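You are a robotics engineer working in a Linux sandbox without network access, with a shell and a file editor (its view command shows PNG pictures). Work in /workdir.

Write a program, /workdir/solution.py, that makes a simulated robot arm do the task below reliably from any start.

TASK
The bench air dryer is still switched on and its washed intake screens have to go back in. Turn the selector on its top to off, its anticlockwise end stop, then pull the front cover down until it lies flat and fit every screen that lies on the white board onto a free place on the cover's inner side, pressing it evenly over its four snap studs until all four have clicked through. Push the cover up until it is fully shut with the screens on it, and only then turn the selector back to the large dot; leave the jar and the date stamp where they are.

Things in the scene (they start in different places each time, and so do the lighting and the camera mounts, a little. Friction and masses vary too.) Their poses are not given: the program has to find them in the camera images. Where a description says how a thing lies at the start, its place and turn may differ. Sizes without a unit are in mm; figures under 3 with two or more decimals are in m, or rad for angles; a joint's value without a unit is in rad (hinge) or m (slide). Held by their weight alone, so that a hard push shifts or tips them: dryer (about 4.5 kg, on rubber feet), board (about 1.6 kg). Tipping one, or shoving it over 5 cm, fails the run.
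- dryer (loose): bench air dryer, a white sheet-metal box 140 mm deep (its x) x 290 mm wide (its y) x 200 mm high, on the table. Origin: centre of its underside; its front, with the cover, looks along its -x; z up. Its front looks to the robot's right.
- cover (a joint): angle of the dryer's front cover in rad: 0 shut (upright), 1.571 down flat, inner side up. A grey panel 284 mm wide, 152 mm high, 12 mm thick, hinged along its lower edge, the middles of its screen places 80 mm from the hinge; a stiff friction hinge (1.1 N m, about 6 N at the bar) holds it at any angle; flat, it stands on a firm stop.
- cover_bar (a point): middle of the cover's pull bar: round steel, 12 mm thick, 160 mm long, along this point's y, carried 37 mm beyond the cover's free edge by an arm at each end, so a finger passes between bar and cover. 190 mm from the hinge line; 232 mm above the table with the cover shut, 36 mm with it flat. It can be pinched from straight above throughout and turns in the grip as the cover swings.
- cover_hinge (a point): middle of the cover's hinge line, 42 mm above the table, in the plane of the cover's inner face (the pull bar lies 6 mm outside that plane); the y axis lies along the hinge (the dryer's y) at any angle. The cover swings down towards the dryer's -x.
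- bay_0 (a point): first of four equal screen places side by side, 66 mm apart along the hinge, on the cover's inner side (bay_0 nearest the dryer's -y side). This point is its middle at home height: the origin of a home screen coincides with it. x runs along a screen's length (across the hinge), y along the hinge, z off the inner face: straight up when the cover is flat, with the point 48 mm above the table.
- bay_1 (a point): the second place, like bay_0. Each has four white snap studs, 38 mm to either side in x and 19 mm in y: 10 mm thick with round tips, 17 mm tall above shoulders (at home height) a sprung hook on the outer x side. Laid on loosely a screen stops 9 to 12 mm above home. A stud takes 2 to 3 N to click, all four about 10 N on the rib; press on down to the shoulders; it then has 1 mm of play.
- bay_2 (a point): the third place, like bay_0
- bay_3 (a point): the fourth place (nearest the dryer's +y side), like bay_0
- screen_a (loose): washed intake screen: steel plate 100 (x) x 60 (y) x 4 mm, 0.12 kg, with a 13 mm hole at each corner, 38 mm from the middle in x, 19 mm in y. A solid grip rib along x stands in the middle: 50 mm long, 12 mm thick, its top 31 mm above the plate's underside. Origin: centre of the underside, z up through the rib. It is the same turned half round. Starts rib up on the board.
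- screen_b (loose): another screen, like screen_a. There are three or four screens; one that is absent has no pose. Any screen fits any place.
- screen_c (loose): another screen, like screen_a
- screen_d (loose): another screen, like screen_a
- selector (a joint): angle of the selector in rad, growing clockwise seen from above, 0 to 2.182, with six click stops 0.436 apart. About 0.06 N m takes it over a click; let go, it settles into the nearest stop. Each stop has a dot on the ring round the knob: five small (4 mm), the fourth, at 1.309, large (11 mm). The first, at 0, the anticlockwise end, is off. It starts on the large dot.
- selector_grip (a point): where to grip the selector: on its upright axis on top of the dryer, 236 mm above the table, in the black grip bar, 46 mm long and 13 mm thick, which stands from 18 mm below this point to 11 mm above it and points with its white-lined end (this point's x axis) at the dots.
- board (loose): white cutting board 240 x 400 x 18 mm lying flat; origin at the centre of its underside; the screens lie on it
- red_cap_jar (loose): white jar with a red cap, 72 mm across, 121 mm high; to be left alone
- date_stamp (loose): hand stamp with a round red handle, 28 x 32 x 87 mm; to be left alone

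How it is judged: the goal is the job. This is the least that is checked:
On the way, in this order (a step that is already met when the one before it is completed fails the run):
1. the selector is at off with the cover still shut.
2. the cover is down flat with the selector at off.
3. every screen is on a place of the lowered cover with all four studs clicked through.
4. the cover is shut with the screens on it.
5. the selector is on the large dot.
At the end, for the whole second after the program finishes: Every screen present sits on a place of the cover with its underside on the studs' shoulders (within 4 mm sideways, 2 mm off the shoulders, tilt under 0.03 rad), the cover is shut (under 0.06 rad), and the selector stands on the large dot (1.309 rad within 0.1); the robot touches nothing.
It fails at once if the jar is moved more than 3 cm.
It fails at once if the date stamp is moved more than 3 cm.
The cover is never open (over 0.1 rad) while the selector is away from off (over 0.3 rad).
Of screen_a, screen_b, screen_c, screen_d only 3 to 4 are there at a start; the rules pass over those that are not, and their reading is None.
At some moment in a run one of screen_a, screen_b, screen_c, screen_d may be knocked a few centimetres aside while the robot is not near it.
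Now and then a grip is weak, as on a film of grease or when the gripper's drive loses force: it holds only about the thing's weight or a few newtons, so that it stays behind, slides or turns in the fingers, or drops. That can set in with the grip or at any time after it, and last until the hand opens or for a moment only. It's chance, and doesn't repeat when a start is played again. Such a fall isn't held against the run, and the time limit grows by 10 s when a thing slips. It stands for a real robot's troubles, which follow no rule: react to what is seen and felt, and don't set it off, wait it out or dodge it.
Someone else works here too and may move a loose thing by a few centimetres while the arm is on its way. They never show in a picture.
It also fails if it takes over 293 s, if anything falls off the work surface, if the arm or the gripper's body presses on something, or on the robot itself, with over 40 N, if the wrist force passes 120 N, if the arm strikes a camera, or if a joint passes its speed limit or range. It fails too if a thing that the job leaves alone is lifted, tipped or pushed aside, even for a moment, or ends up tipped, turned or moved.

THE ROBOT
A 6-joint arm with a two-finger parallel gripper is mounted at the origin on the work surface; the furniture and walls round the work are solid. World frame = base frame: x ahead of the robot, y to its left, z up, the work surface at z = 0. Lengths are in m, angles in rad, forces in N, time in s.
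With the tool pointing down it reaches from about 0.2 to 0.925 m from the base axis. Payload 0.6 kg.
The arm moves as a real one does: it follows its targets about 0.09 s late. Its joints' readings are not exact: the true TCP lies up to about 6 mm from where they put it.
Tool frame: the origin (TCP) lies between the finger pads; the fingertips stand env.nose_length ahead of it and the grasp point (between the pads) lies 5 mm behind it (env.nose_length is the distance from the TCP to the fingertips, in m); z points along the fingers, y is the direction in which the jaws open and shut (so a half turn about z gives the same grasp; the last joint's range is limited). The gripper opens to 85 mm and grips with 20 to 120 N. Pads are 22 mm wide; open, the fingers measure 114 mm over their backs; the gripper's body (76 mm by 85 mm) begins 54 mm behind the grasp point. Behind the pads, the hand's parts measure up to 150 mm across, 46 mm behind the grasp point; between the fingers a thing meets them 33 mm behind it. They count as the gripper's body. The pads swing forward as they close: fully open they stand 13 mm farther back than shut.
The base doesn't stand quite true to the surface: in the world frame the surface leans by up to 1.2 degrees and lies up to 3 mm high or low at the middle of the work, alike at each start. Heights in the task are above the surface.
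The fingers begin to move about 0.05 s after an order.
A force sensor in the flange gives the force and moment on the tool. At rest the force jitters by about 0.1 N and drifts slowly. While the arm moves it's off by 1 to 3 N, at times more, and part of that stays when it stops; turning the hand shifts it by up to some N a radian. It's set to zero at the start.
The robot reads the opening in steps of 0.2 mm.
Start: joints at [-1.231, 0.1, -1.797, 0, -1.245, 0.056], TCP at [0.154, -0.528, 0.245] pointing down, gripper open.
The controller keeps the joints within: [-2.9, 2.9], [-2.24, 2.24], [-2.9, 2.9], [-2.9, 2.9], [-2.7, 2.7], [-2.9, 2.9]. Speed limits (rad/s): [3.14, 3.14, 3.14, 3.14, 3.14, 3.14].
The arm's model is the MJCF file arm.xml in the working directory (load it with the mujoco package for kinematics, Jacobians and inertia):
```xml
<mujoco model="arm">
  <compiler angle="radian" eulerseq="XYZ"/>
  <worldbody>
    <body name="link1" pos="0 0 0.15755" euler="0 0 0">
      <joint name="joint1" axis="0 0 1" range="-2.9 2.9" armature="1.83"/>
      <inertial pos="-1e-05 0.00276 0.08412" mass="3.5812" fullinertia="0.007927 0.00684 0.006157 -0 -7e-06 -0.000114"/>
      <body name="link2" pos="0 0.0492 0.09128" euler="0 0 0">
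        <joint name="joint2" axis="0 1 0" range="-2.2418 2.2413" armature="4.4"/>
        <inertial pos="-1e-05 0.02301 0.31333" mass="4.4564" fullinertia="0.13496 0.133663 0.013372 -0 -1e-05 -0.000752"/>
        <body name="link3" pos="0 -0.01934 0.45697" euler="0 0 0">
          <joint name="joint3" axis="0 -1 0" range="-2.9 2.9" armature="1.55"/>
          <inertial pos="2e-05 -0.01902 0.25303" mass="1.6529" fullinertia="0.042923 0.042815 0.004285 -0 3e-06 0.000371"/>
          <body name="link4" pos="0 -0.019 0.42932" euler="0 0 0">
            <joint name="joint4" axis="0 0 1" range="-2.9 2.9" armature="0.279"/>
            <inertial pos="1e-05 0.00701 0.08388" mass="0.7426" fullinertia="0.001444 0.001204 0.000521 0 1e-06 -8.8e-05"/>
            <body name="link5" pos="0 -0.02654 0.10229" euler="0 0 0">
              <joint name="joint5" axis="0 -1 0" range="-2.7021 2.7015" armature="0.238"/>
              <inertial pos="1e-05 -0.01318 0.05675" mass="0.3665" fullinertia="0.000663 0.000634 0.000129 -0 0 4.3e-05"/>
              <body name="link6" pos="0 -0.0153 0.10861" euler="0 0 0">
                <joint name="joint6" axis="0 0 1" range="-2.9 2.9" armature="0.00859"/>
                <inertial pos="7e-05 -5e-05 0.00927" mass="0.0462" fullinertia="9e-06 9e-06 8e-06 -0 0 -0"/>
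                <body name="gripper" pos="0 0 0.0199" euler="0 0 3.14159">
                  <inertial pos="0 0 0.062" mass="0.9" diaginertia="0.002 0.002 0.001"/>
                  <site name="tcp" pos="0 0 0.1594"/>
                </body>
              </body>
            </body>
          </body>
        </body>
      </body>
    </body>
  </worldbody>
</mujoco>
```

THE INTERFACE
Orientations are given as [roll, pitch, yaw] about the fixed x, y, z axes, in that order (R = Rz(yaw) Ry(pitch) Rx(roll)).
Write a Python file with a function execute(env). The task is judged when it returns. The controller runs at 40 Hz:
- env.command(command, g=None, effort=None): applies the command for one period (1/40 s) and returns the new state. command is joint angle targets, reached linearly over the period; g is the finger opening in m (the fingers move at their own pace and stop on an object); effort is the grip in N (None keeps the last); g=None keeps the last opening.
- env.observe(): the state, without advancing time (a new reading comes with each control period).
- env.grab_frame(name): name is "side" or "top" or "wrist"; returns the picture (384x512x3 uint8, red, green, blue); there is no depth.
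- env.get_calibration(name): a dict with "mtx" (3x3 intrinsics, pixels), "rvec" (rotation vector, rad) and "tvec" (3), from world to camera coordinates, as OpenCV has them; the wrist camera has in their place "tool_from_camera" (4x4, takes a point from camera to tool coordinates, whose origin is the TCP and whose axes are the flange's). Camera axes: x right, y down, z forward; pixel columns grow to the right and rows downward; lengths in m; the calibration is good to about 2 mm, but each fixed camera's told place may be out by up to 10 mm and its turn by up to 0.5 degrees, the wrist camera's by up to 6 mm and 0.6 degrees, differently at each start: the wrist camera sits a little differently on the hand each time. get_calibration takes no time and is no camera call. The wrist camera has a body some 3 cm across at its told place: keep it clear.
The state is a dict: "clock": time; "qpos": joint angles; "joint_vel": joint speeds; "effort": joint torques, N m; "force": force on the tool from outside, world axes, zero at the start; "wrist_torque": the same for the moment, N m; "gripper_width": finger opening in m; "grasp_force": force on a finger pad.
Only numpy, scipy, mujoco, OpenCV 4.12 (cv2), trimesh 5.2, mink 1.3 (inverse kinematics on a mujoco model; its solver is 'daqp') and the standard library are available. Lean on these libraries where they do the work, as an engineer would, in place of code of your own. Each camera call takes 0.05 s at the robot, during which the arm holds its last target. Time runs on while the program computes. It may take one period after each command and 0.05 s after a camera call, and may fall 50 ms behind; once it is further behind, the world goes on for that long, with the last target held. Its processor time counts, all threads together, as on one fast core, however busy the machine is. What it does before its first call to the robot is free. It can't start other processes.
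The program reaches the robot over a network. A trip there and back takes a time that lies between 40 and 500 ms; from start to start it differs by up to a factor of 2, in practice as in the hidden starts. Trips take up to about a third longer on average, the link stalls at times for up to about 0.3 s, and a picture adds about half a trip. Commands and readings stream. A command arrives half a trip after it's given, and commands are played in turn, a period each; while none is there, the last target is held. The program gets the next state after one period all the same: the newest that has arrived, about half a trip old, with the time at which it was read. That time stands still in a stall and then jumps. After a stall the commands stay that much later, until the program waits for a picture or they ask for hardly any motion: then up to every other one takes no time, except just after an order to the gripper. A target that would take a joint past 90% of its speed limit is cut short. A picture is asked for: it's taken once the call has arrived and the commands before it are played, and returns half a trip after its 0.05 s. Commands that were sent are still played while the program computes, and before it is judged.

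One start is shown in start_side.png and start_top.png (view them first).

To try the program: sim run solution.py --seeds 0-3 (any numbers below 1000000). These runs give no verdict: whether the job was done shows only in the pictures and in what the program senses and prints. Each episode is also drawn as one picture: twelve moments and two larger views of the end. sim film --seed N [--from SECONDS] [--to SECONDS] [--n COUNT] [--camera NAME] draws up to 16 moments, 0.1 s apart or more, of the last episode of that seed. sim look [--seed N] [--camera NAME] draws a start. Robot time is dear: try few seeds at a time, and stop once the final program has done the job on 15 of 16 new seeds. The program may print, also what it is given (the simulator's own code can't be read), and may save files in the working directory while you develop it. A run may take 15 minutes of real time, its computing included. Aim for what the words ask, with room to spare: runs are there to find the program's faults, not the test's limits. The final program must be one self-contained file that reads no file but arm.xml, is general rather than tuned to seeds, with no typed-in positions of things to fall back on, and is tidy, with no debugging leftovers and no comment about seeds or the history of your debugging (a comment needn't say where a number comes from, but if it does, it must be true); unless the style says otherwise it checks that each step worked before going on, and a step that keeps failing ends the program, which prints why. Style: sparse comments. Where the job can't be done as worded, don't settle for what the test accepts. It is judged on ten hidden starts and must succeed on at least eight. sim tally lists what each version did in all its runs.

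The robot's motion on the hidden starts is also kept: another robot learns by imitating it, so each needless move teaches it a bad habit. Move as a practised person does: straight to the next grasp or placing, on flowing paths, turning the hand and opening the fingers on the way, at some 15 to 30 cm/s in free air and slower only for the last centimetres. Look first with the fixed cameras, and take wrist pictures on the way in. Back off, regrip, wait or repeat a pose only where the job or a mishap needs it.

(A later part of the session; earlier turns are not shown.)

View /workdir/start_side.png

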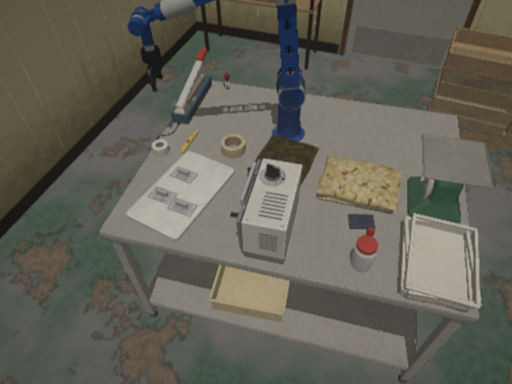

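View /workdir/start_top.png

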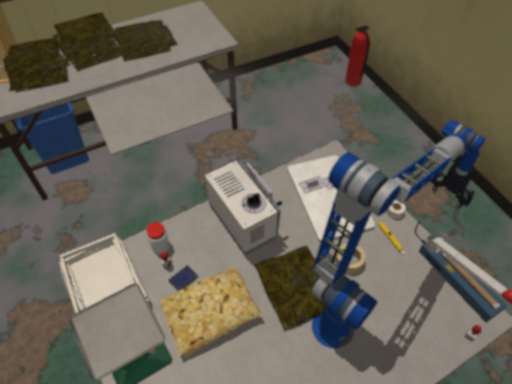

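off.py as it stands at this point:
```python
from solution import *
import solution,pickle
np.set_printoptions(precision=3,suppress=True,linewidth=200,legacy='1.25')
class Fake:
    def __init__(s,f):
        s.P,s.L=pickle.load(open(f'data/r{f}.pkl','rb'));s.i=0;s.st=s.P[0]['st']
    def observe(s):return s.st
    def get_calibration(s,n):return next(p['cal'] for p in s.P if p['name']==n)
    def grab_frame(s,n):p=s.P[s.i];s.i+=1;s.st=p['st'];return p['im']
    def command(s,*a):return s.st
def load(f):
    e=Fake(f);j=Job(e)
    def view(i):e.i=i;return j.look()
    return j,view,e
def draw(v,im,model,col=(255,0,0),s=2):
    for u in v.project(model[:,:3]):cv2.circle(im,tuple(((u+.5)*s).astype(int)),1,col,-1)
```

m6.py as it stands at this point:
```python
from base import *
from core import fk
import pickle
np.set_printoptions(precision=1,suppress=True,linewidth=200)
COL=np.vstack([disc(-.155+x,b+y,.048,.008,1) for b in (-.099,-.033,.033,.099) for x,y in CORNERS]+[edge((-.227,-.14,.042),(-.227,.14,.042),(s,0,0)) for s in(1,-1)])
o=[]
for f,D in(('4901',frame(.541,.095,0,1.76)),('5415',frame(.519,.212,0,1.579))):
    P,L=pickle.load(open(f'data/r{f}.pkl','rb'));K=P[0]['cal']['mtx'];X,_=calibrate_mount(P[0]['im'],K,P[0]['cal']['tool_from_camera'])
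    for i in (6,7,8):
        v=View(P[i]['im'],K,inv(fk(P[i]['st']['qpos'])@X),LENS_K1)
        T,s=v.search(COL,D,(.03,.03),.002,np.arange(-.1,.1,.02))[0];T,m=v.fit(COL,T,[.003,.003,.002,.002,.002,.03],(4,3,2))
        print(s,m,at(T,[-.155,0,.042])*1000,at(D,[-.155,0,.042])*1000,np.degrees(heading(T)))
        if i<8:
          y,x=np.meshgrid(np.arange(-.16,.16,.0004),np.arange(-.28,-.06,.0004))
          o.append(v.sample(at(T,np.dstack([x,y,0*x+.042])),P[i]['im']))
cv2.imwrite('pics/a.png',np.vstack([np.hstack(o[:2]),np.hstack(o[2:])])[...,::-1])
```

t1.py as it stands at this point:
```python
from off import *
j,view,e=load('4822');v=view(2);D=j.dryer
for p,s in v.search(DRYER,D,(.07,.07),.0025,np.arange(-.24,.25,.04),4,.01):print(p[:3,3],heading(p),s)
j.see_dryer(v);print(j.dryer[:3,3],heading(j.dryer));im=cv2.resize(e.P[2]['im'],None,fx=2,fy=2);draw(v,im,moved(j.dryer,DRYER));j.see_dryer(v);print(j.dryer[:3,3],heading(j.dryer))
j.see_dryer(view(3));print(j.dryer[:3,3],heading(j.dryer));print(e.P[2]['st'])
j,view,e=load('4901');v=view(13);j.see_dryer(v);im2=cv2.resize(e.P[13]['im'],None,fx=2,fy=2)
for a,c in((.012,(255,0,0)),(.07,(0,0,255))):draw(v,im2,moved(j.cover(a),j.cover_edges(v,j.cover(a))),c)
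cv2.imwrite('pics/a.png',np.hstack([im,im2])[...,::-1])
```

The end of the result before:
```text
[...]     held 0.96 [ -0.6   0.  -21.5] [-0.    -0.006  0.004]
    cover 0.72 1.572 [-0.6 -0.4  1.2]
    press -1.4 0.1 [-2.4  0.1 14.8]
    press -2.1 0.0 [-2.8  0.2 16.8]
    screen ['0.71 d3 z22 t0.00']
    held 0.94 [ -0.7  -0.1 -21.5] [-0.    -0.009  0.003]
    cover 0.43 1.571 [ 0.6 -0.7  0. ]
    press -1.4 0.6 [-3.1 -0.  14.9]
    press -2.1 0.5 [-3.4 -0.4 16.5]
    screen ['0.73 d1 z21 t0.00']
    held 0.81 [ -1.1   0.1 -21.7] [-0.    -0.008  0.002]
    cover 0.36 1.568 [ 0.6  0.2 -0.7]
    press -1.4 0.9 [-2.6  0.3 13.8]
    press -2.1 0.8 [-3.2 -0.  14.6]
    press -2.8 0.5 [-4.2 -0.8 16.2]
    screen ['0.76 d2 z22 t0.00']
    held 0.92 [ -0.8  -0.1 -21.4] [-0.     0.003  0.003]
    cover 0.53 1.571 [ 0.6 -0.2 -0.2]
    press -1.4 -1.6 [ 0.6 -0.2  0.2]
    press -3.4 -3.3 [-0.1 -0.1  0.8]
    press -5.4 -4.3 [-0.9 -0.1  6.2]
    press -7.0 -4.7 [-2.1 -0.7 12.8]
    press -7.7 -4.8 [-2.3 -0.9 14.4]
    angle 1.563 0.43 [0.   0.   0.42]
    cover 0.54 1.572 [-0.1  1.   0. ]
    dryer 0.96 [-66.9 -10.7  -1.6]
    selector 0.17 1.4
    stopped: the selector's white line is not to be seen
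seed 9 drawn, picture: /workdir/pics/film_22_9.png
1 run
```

```bash
cd /workdir; cat > sh2.py <<'E'
import pickle,cv2,numpy as np,sys
o=[]
for a in sys.argv[1:]:
    f,I=a.split(':');P,L=pickle.load(open(f'data/r{f}.pkl','rb'))
    for i in I.split(','):
        im=P[int(i)]['im'].copy();cv2.putText(im,f+' '+P[int(i)]['tag'][:50],(5,15),0,.5,(255,0,0),1);o.append(im)
while len(o)%4:o.append(o[0]*0)
cv2.imwrite('pics/a.png',np.vstack([np.hstack(o[i:i+4]) for i in range(0,len(o),4)])[...,::-1])
E
python sh2.py 0503:0,2,8,11 3485:0,3,6,7 2480:0,5,7,11 5124:6,7,8,14
```

View /workdir/pics/a.png

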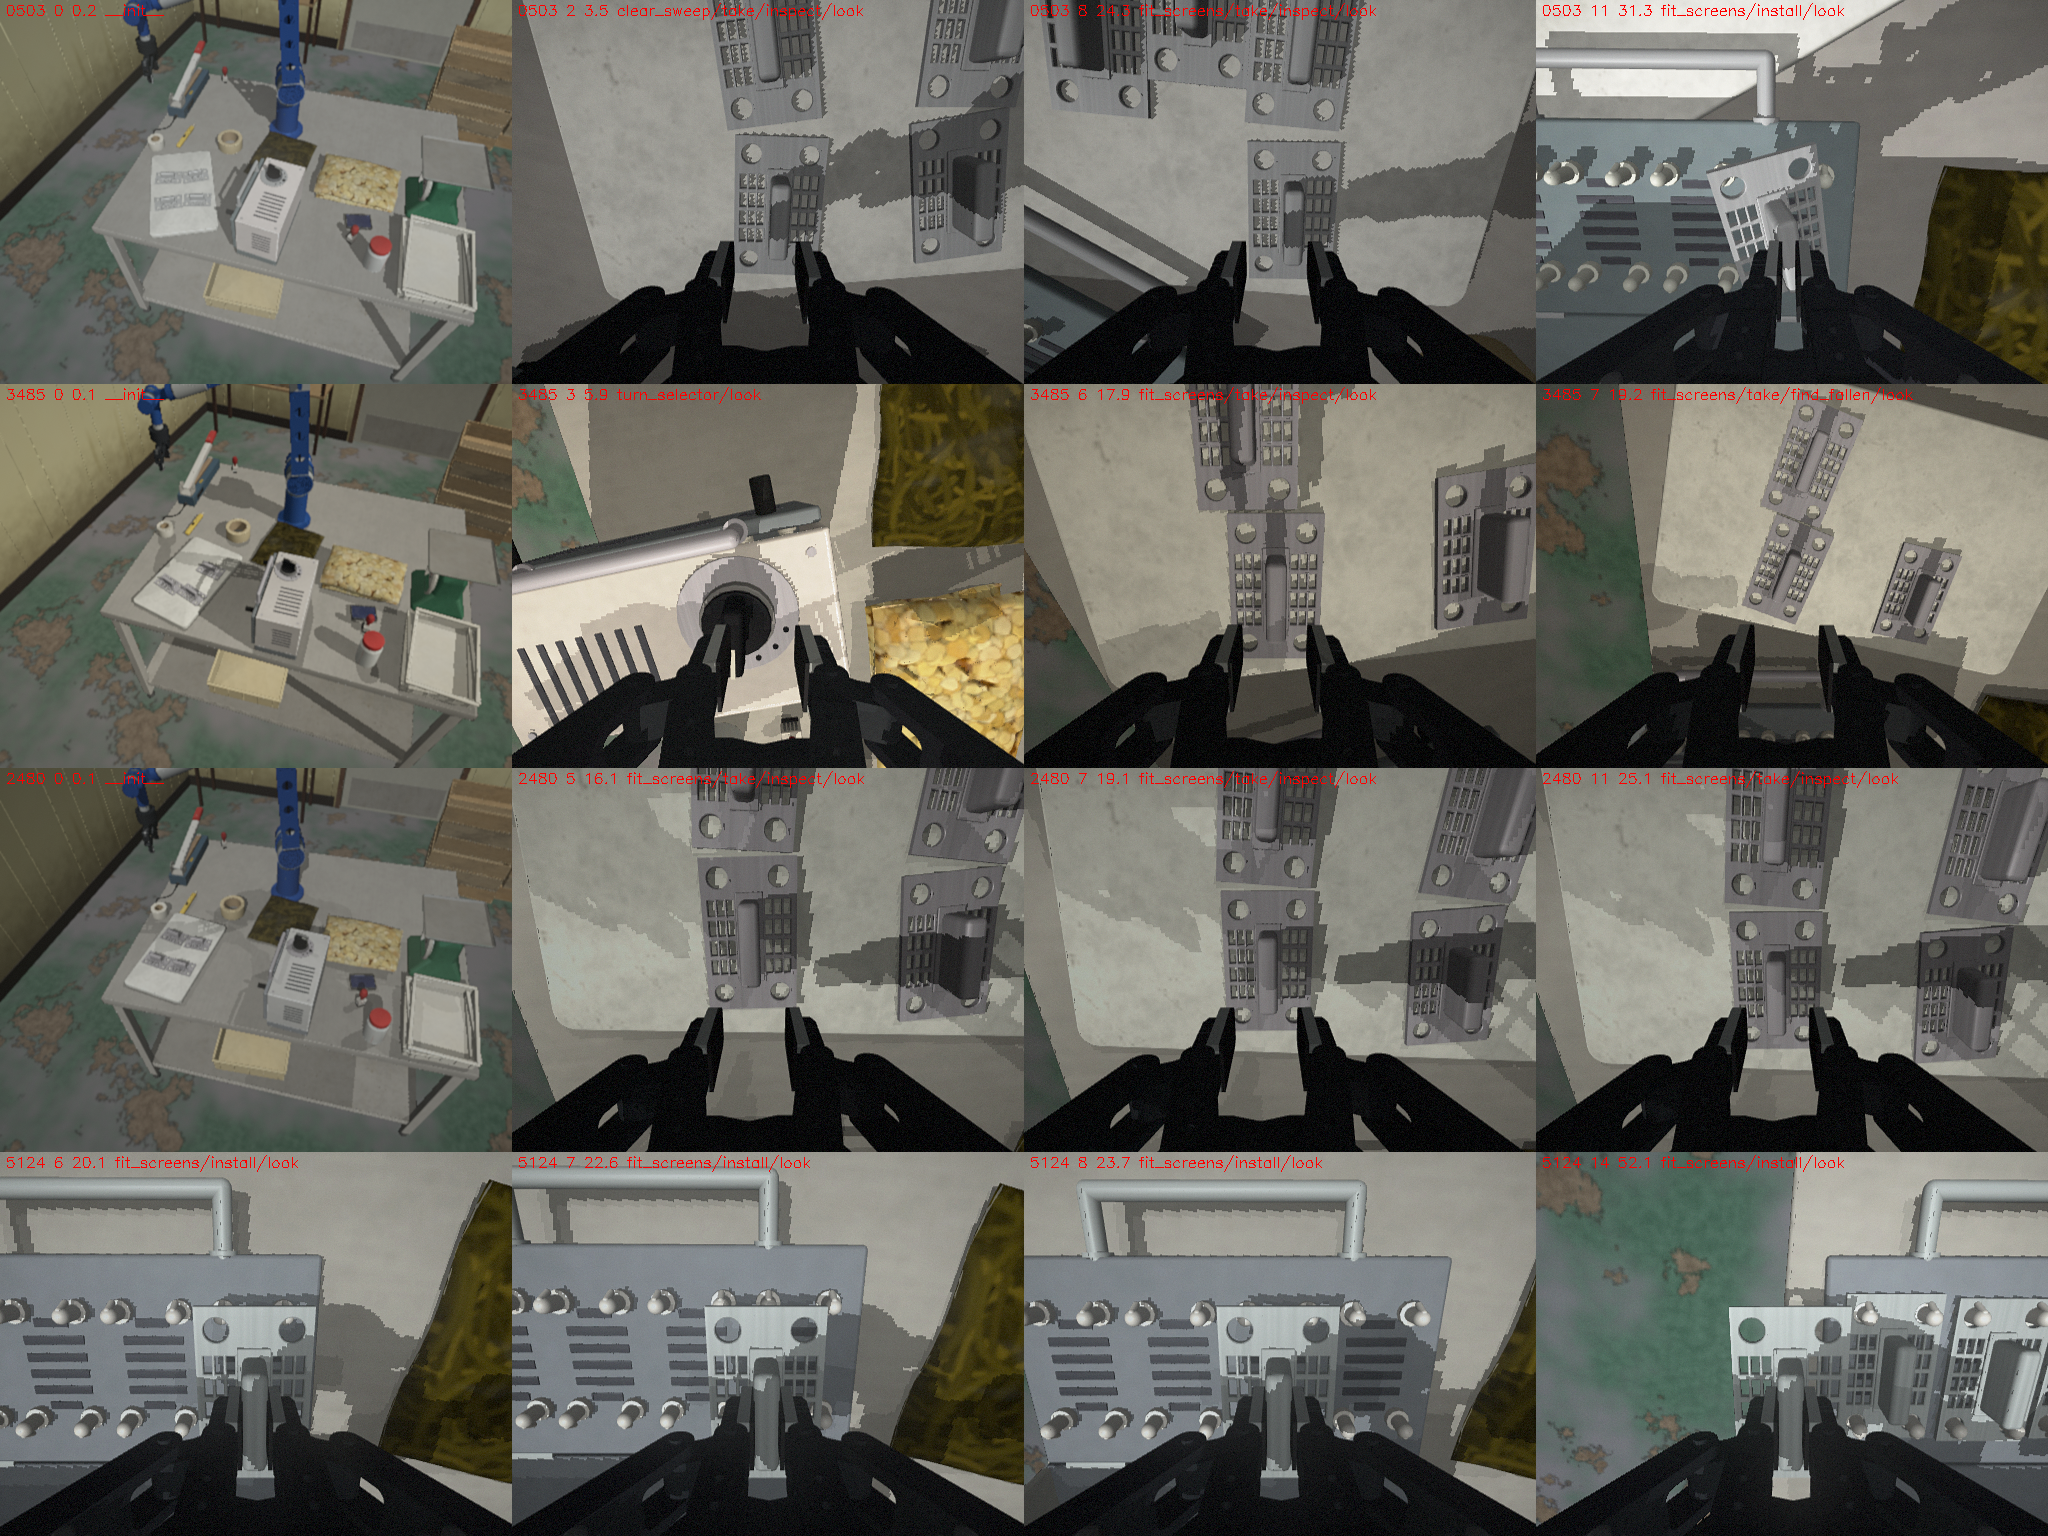

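```bash
cd /workdir; cat > t2.py <<'E'
from off import *
o=[]
for f,I in(('6957',(2,3)),('3030',(5,7)),('5415',(7,12)),('2480',(7,)),('3485',(6,))):
    j,view,e=load(f)
    for i in I:
        v=view(i);H=j.arm.actual;b=at_height(level(H@frame(.015,0,0)),.021)
        c=v.search(SCREEN_ON_WHITE,b,(.04,.04),.002,np.arange(-.3,.3,.05))[0][0]
        T,m=v.best_fit(SCREEN,[c],[.005,.005,.002,.003,.003,.05]);print(m,T[2,3])
        y,x=np.meshgrid(np.arange(-.036,.036,.0002),np.arange(.056,-.056,-.0002))
        o.append(v.read(e.P[i]['im'],v.project(at(T,np.dstack([x,y,0*x+.004])))))
o=[np.clip(i*(200/np.percentile(i,95)),0,255) for i in o]
m=np.mean(o,0);m=(m+m[:,::-1])/2
cv2.imwrite('pics/a.png',np.vstack([np.hstack(o[:4]+[m]),np.hstack(o[4:]+[(m+m[::-1])/2])])[...,::-1])
g=(m+m[::-1]).mean(2)/2
print(np.c_[np.arange(0,36,.4),g[[245-i for i in range(-8,8)]].mean(0)[180::2]].round(1).tolist())
print(np.c_[np.arange(0,56,.4),g[:,[180+i for i in range(115,128)]].mean(1)[280:560:2]].round(1).tolist())
E
python t2.py | grep -v survey
```

View /workdir/pics/a.png

```text
0.9545454545454546 0.0202911736310411
0.94 0.020987567033095608
0.87 0.021153498574033494
0.9191919191919192 0.021421559471717734
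0.9117647058823529 0.021128662092116
0.9411764705882353 0.021466031187174415
0.941747572815534 0.02196990783913059
0.9494949494949495 0.020767048338530564
[[0.0, 116.7], [0.4, 116.9], [0.8, 116.9], [1.2, 116.6], [1.6, 116.6], [2.0, 116.8], [2.4, 116.7], [2.8, 116.4], [3.2, 115.5], [3.6, 113.5], [4.0, 109.5], [4.4, 105.4], [4.8, 101.8], [5.2, 97.8], [5.6, 93.7], [6.0, 84.9], [6.4, 78.1], [6.8, 87.9], [7.2, 98.7], [7.6, 102.8], [8.0, 100.4], [8.4, 94.8], [8.8, 99.6], [9.2, 104.4], [9.6, 108.1], [10.0, 119.6], [10.4, 130.2], [10.8, 132.3], [11.2, 131.7], [11.6, 131.6], [12.0, 131.8], [12.4, 132.3], [12.8, 131.3], [13.2, 122.7], [13.6, 100.0], [14.0, 84.0], [14.4, 89.5], [14.8, 99.5], [15.2, 102.5], [15.6, 111.8], [16.0, 122.9], [16.4, 130.7], [16.8, 133.5], [17.2, 133.1], [17.6, 133.3], [18.0, 133.3], [18.4, 135.0], [18.8, 135.7], [19.2, 124.8], [19.6, 98.3], [20.0, 82.7], [20.4, 92.5], [20.8, 108.0], [21.2, 111.6], [21.6, 116.4], [22.0, 129.9], [22.4, 136.3], [22.8, 136.2], [23.2, 136.7], [23.6, 137.4], [24.0, 137.8], [24.4, 136.9], [24.8, 128.9], [25.2, 108.7], [25.6, 82.7], [26.0, 73.7], [26.4, 88.9], [26.8, 105.7], [27.2, 114.3], [27.6, 115.9], [28.0, 115.8], [28.4, 115.1], [28.8, 114.1], [29.2, 115.3], [29.6, 124.0], [30.0, 140.5], [30.4, 150.6], [30.8, 153.2], [31.2, 153.6], [31.6, 154.6], [32.0, 155.5], [32.4, 155.1], [32.8, 154.8], [33.2, 154.7], [33.6, 154.6], [34.0, 154.6], [34.4, 154.4], [34.8, 154.2], [35.2, 154.3], [35.6, 154.2]]
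[[0.0, 111.0], [0.4, 108.9], [0.8, 102.4], [1.2, 96.7], [1.6, 96.4], [2.0, 102.5], [2.4, 112.6], [2.8, 121.3], [3.2, 127.3], [3.6, 130.1], [4.0, 131.7], [4.4, 131.7], [4.8, 131.6], [5.2, 131.2], [5.6, 129.7], [6.0, 128.7], [6.4, 127.9], [6.8, 128.6], [7.2, 129.7], [7.6, 131.2], [8.0, 131.4], [8.4, 130.8], [8.8, 130.5], [9.2, 127.5], [9.6, 120.7], [10.0, 110.9], [10.4, 101.0], [10.8, 92.6], [11.2, 90.4], [11.6, 93.6], [12.0, 101.8], [12.4, 108.4], [12.8, 109.9], [13.2, 109.9], [13.6, 105.8], [14.0, 101.2], [14.4, 100.0], [14.8, 106.9], [15.2, 117.6], [15.6, 126.2], [16.0, 130.1], [16.4, 131.8], [16.8, 132.6], [17.2, 133.7], [17.6, 134.6], [18.0, 134.9], [18.4, 132.8], [18.8, 130.8], [19.2, 129.4], [19.6, 129.4], [20.0, 130.2], [20.4, 131.5], [20.8, 130.4], [21.2, 128.5], [21.6, 126.4], [22.0, 123.2], [22.4, 119.1], [22.8, 110.9], [23.2, 101.0], [23.6, 91.9], [24.0, 86.1], [24.4, 89.5], [24.8, 98.2], [25.2, 105.8], [25.6, 110.7], [26.0, 112.7], [26.4, 113.6], [26.8, 114.5], [27.2, 114.7], [27.6, 113.5], [28.0, 112.9], [28.4, 111.9], [28.8, 110.9], [29.2, 110.5], [29.6, 110.9], [30.0, 111.6], [30.4, 110.6], [30.8, 106.4], [31.2, 99.4], [31.6, 92.0], [32.0, 85.2], [32.4, 78.9], [32.8, 75.1], [33.2, 73.2], [33.6, 72.7], [34.0, 72.6], [34.4, 73.3], [34.8, 74.6], [35.2, 76.0], [35.6, 77.7], [36.0, 78.6], [36.4, 79.9], [36.8, 80.2], [37.2, 80.3], [37.6, 80.0], [38.0, 79.5], [38.4, 79.2], [38.8, 78.1], [39.2, 76.8], [39.6, 76.3], [40.0, 75.5], [40.4, 74.6], [40.8, 73.9], [41.2, 72.4], [41.6, 71.5], [42.0, 71.2], [42.4, 72.3], [42.8, 74.1], [43.2, 75.8], [43.6, 76.8], [44.0, 76.8], [44.4, 76.5], [44.8, 75.7], [45.2, 74.6], [45.6, 74.6], [46.0, 74.7], [46.4, 74.5], [46.8, 73.7], [47.2, 73.3], [47.6, 73.3], [48.0, 73.7], [48.4, 73.4], [48.8, 72.1], [49.2, 70.4], [49.6, 71.8], [50.0, 78.7], [50.4, 83.7], [50.8, 83.8], [51.2, 82.8], [51.6, 81.8], [52.0, 82.3], [52.4, 84.0], [52.8, 85.0], [53.2, 85.1], [53.6, 85.7], [54.0, 87.2], [54.4, 88.3], [54.8, 88.5], [55.2, 88.3], [55.6, 88.7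]]
[ WARN:0@5.894] global loadsave.cpp:1063 imwrite_ Unsupported depth image for selected encoder is fallbacked to CV_8U.
```

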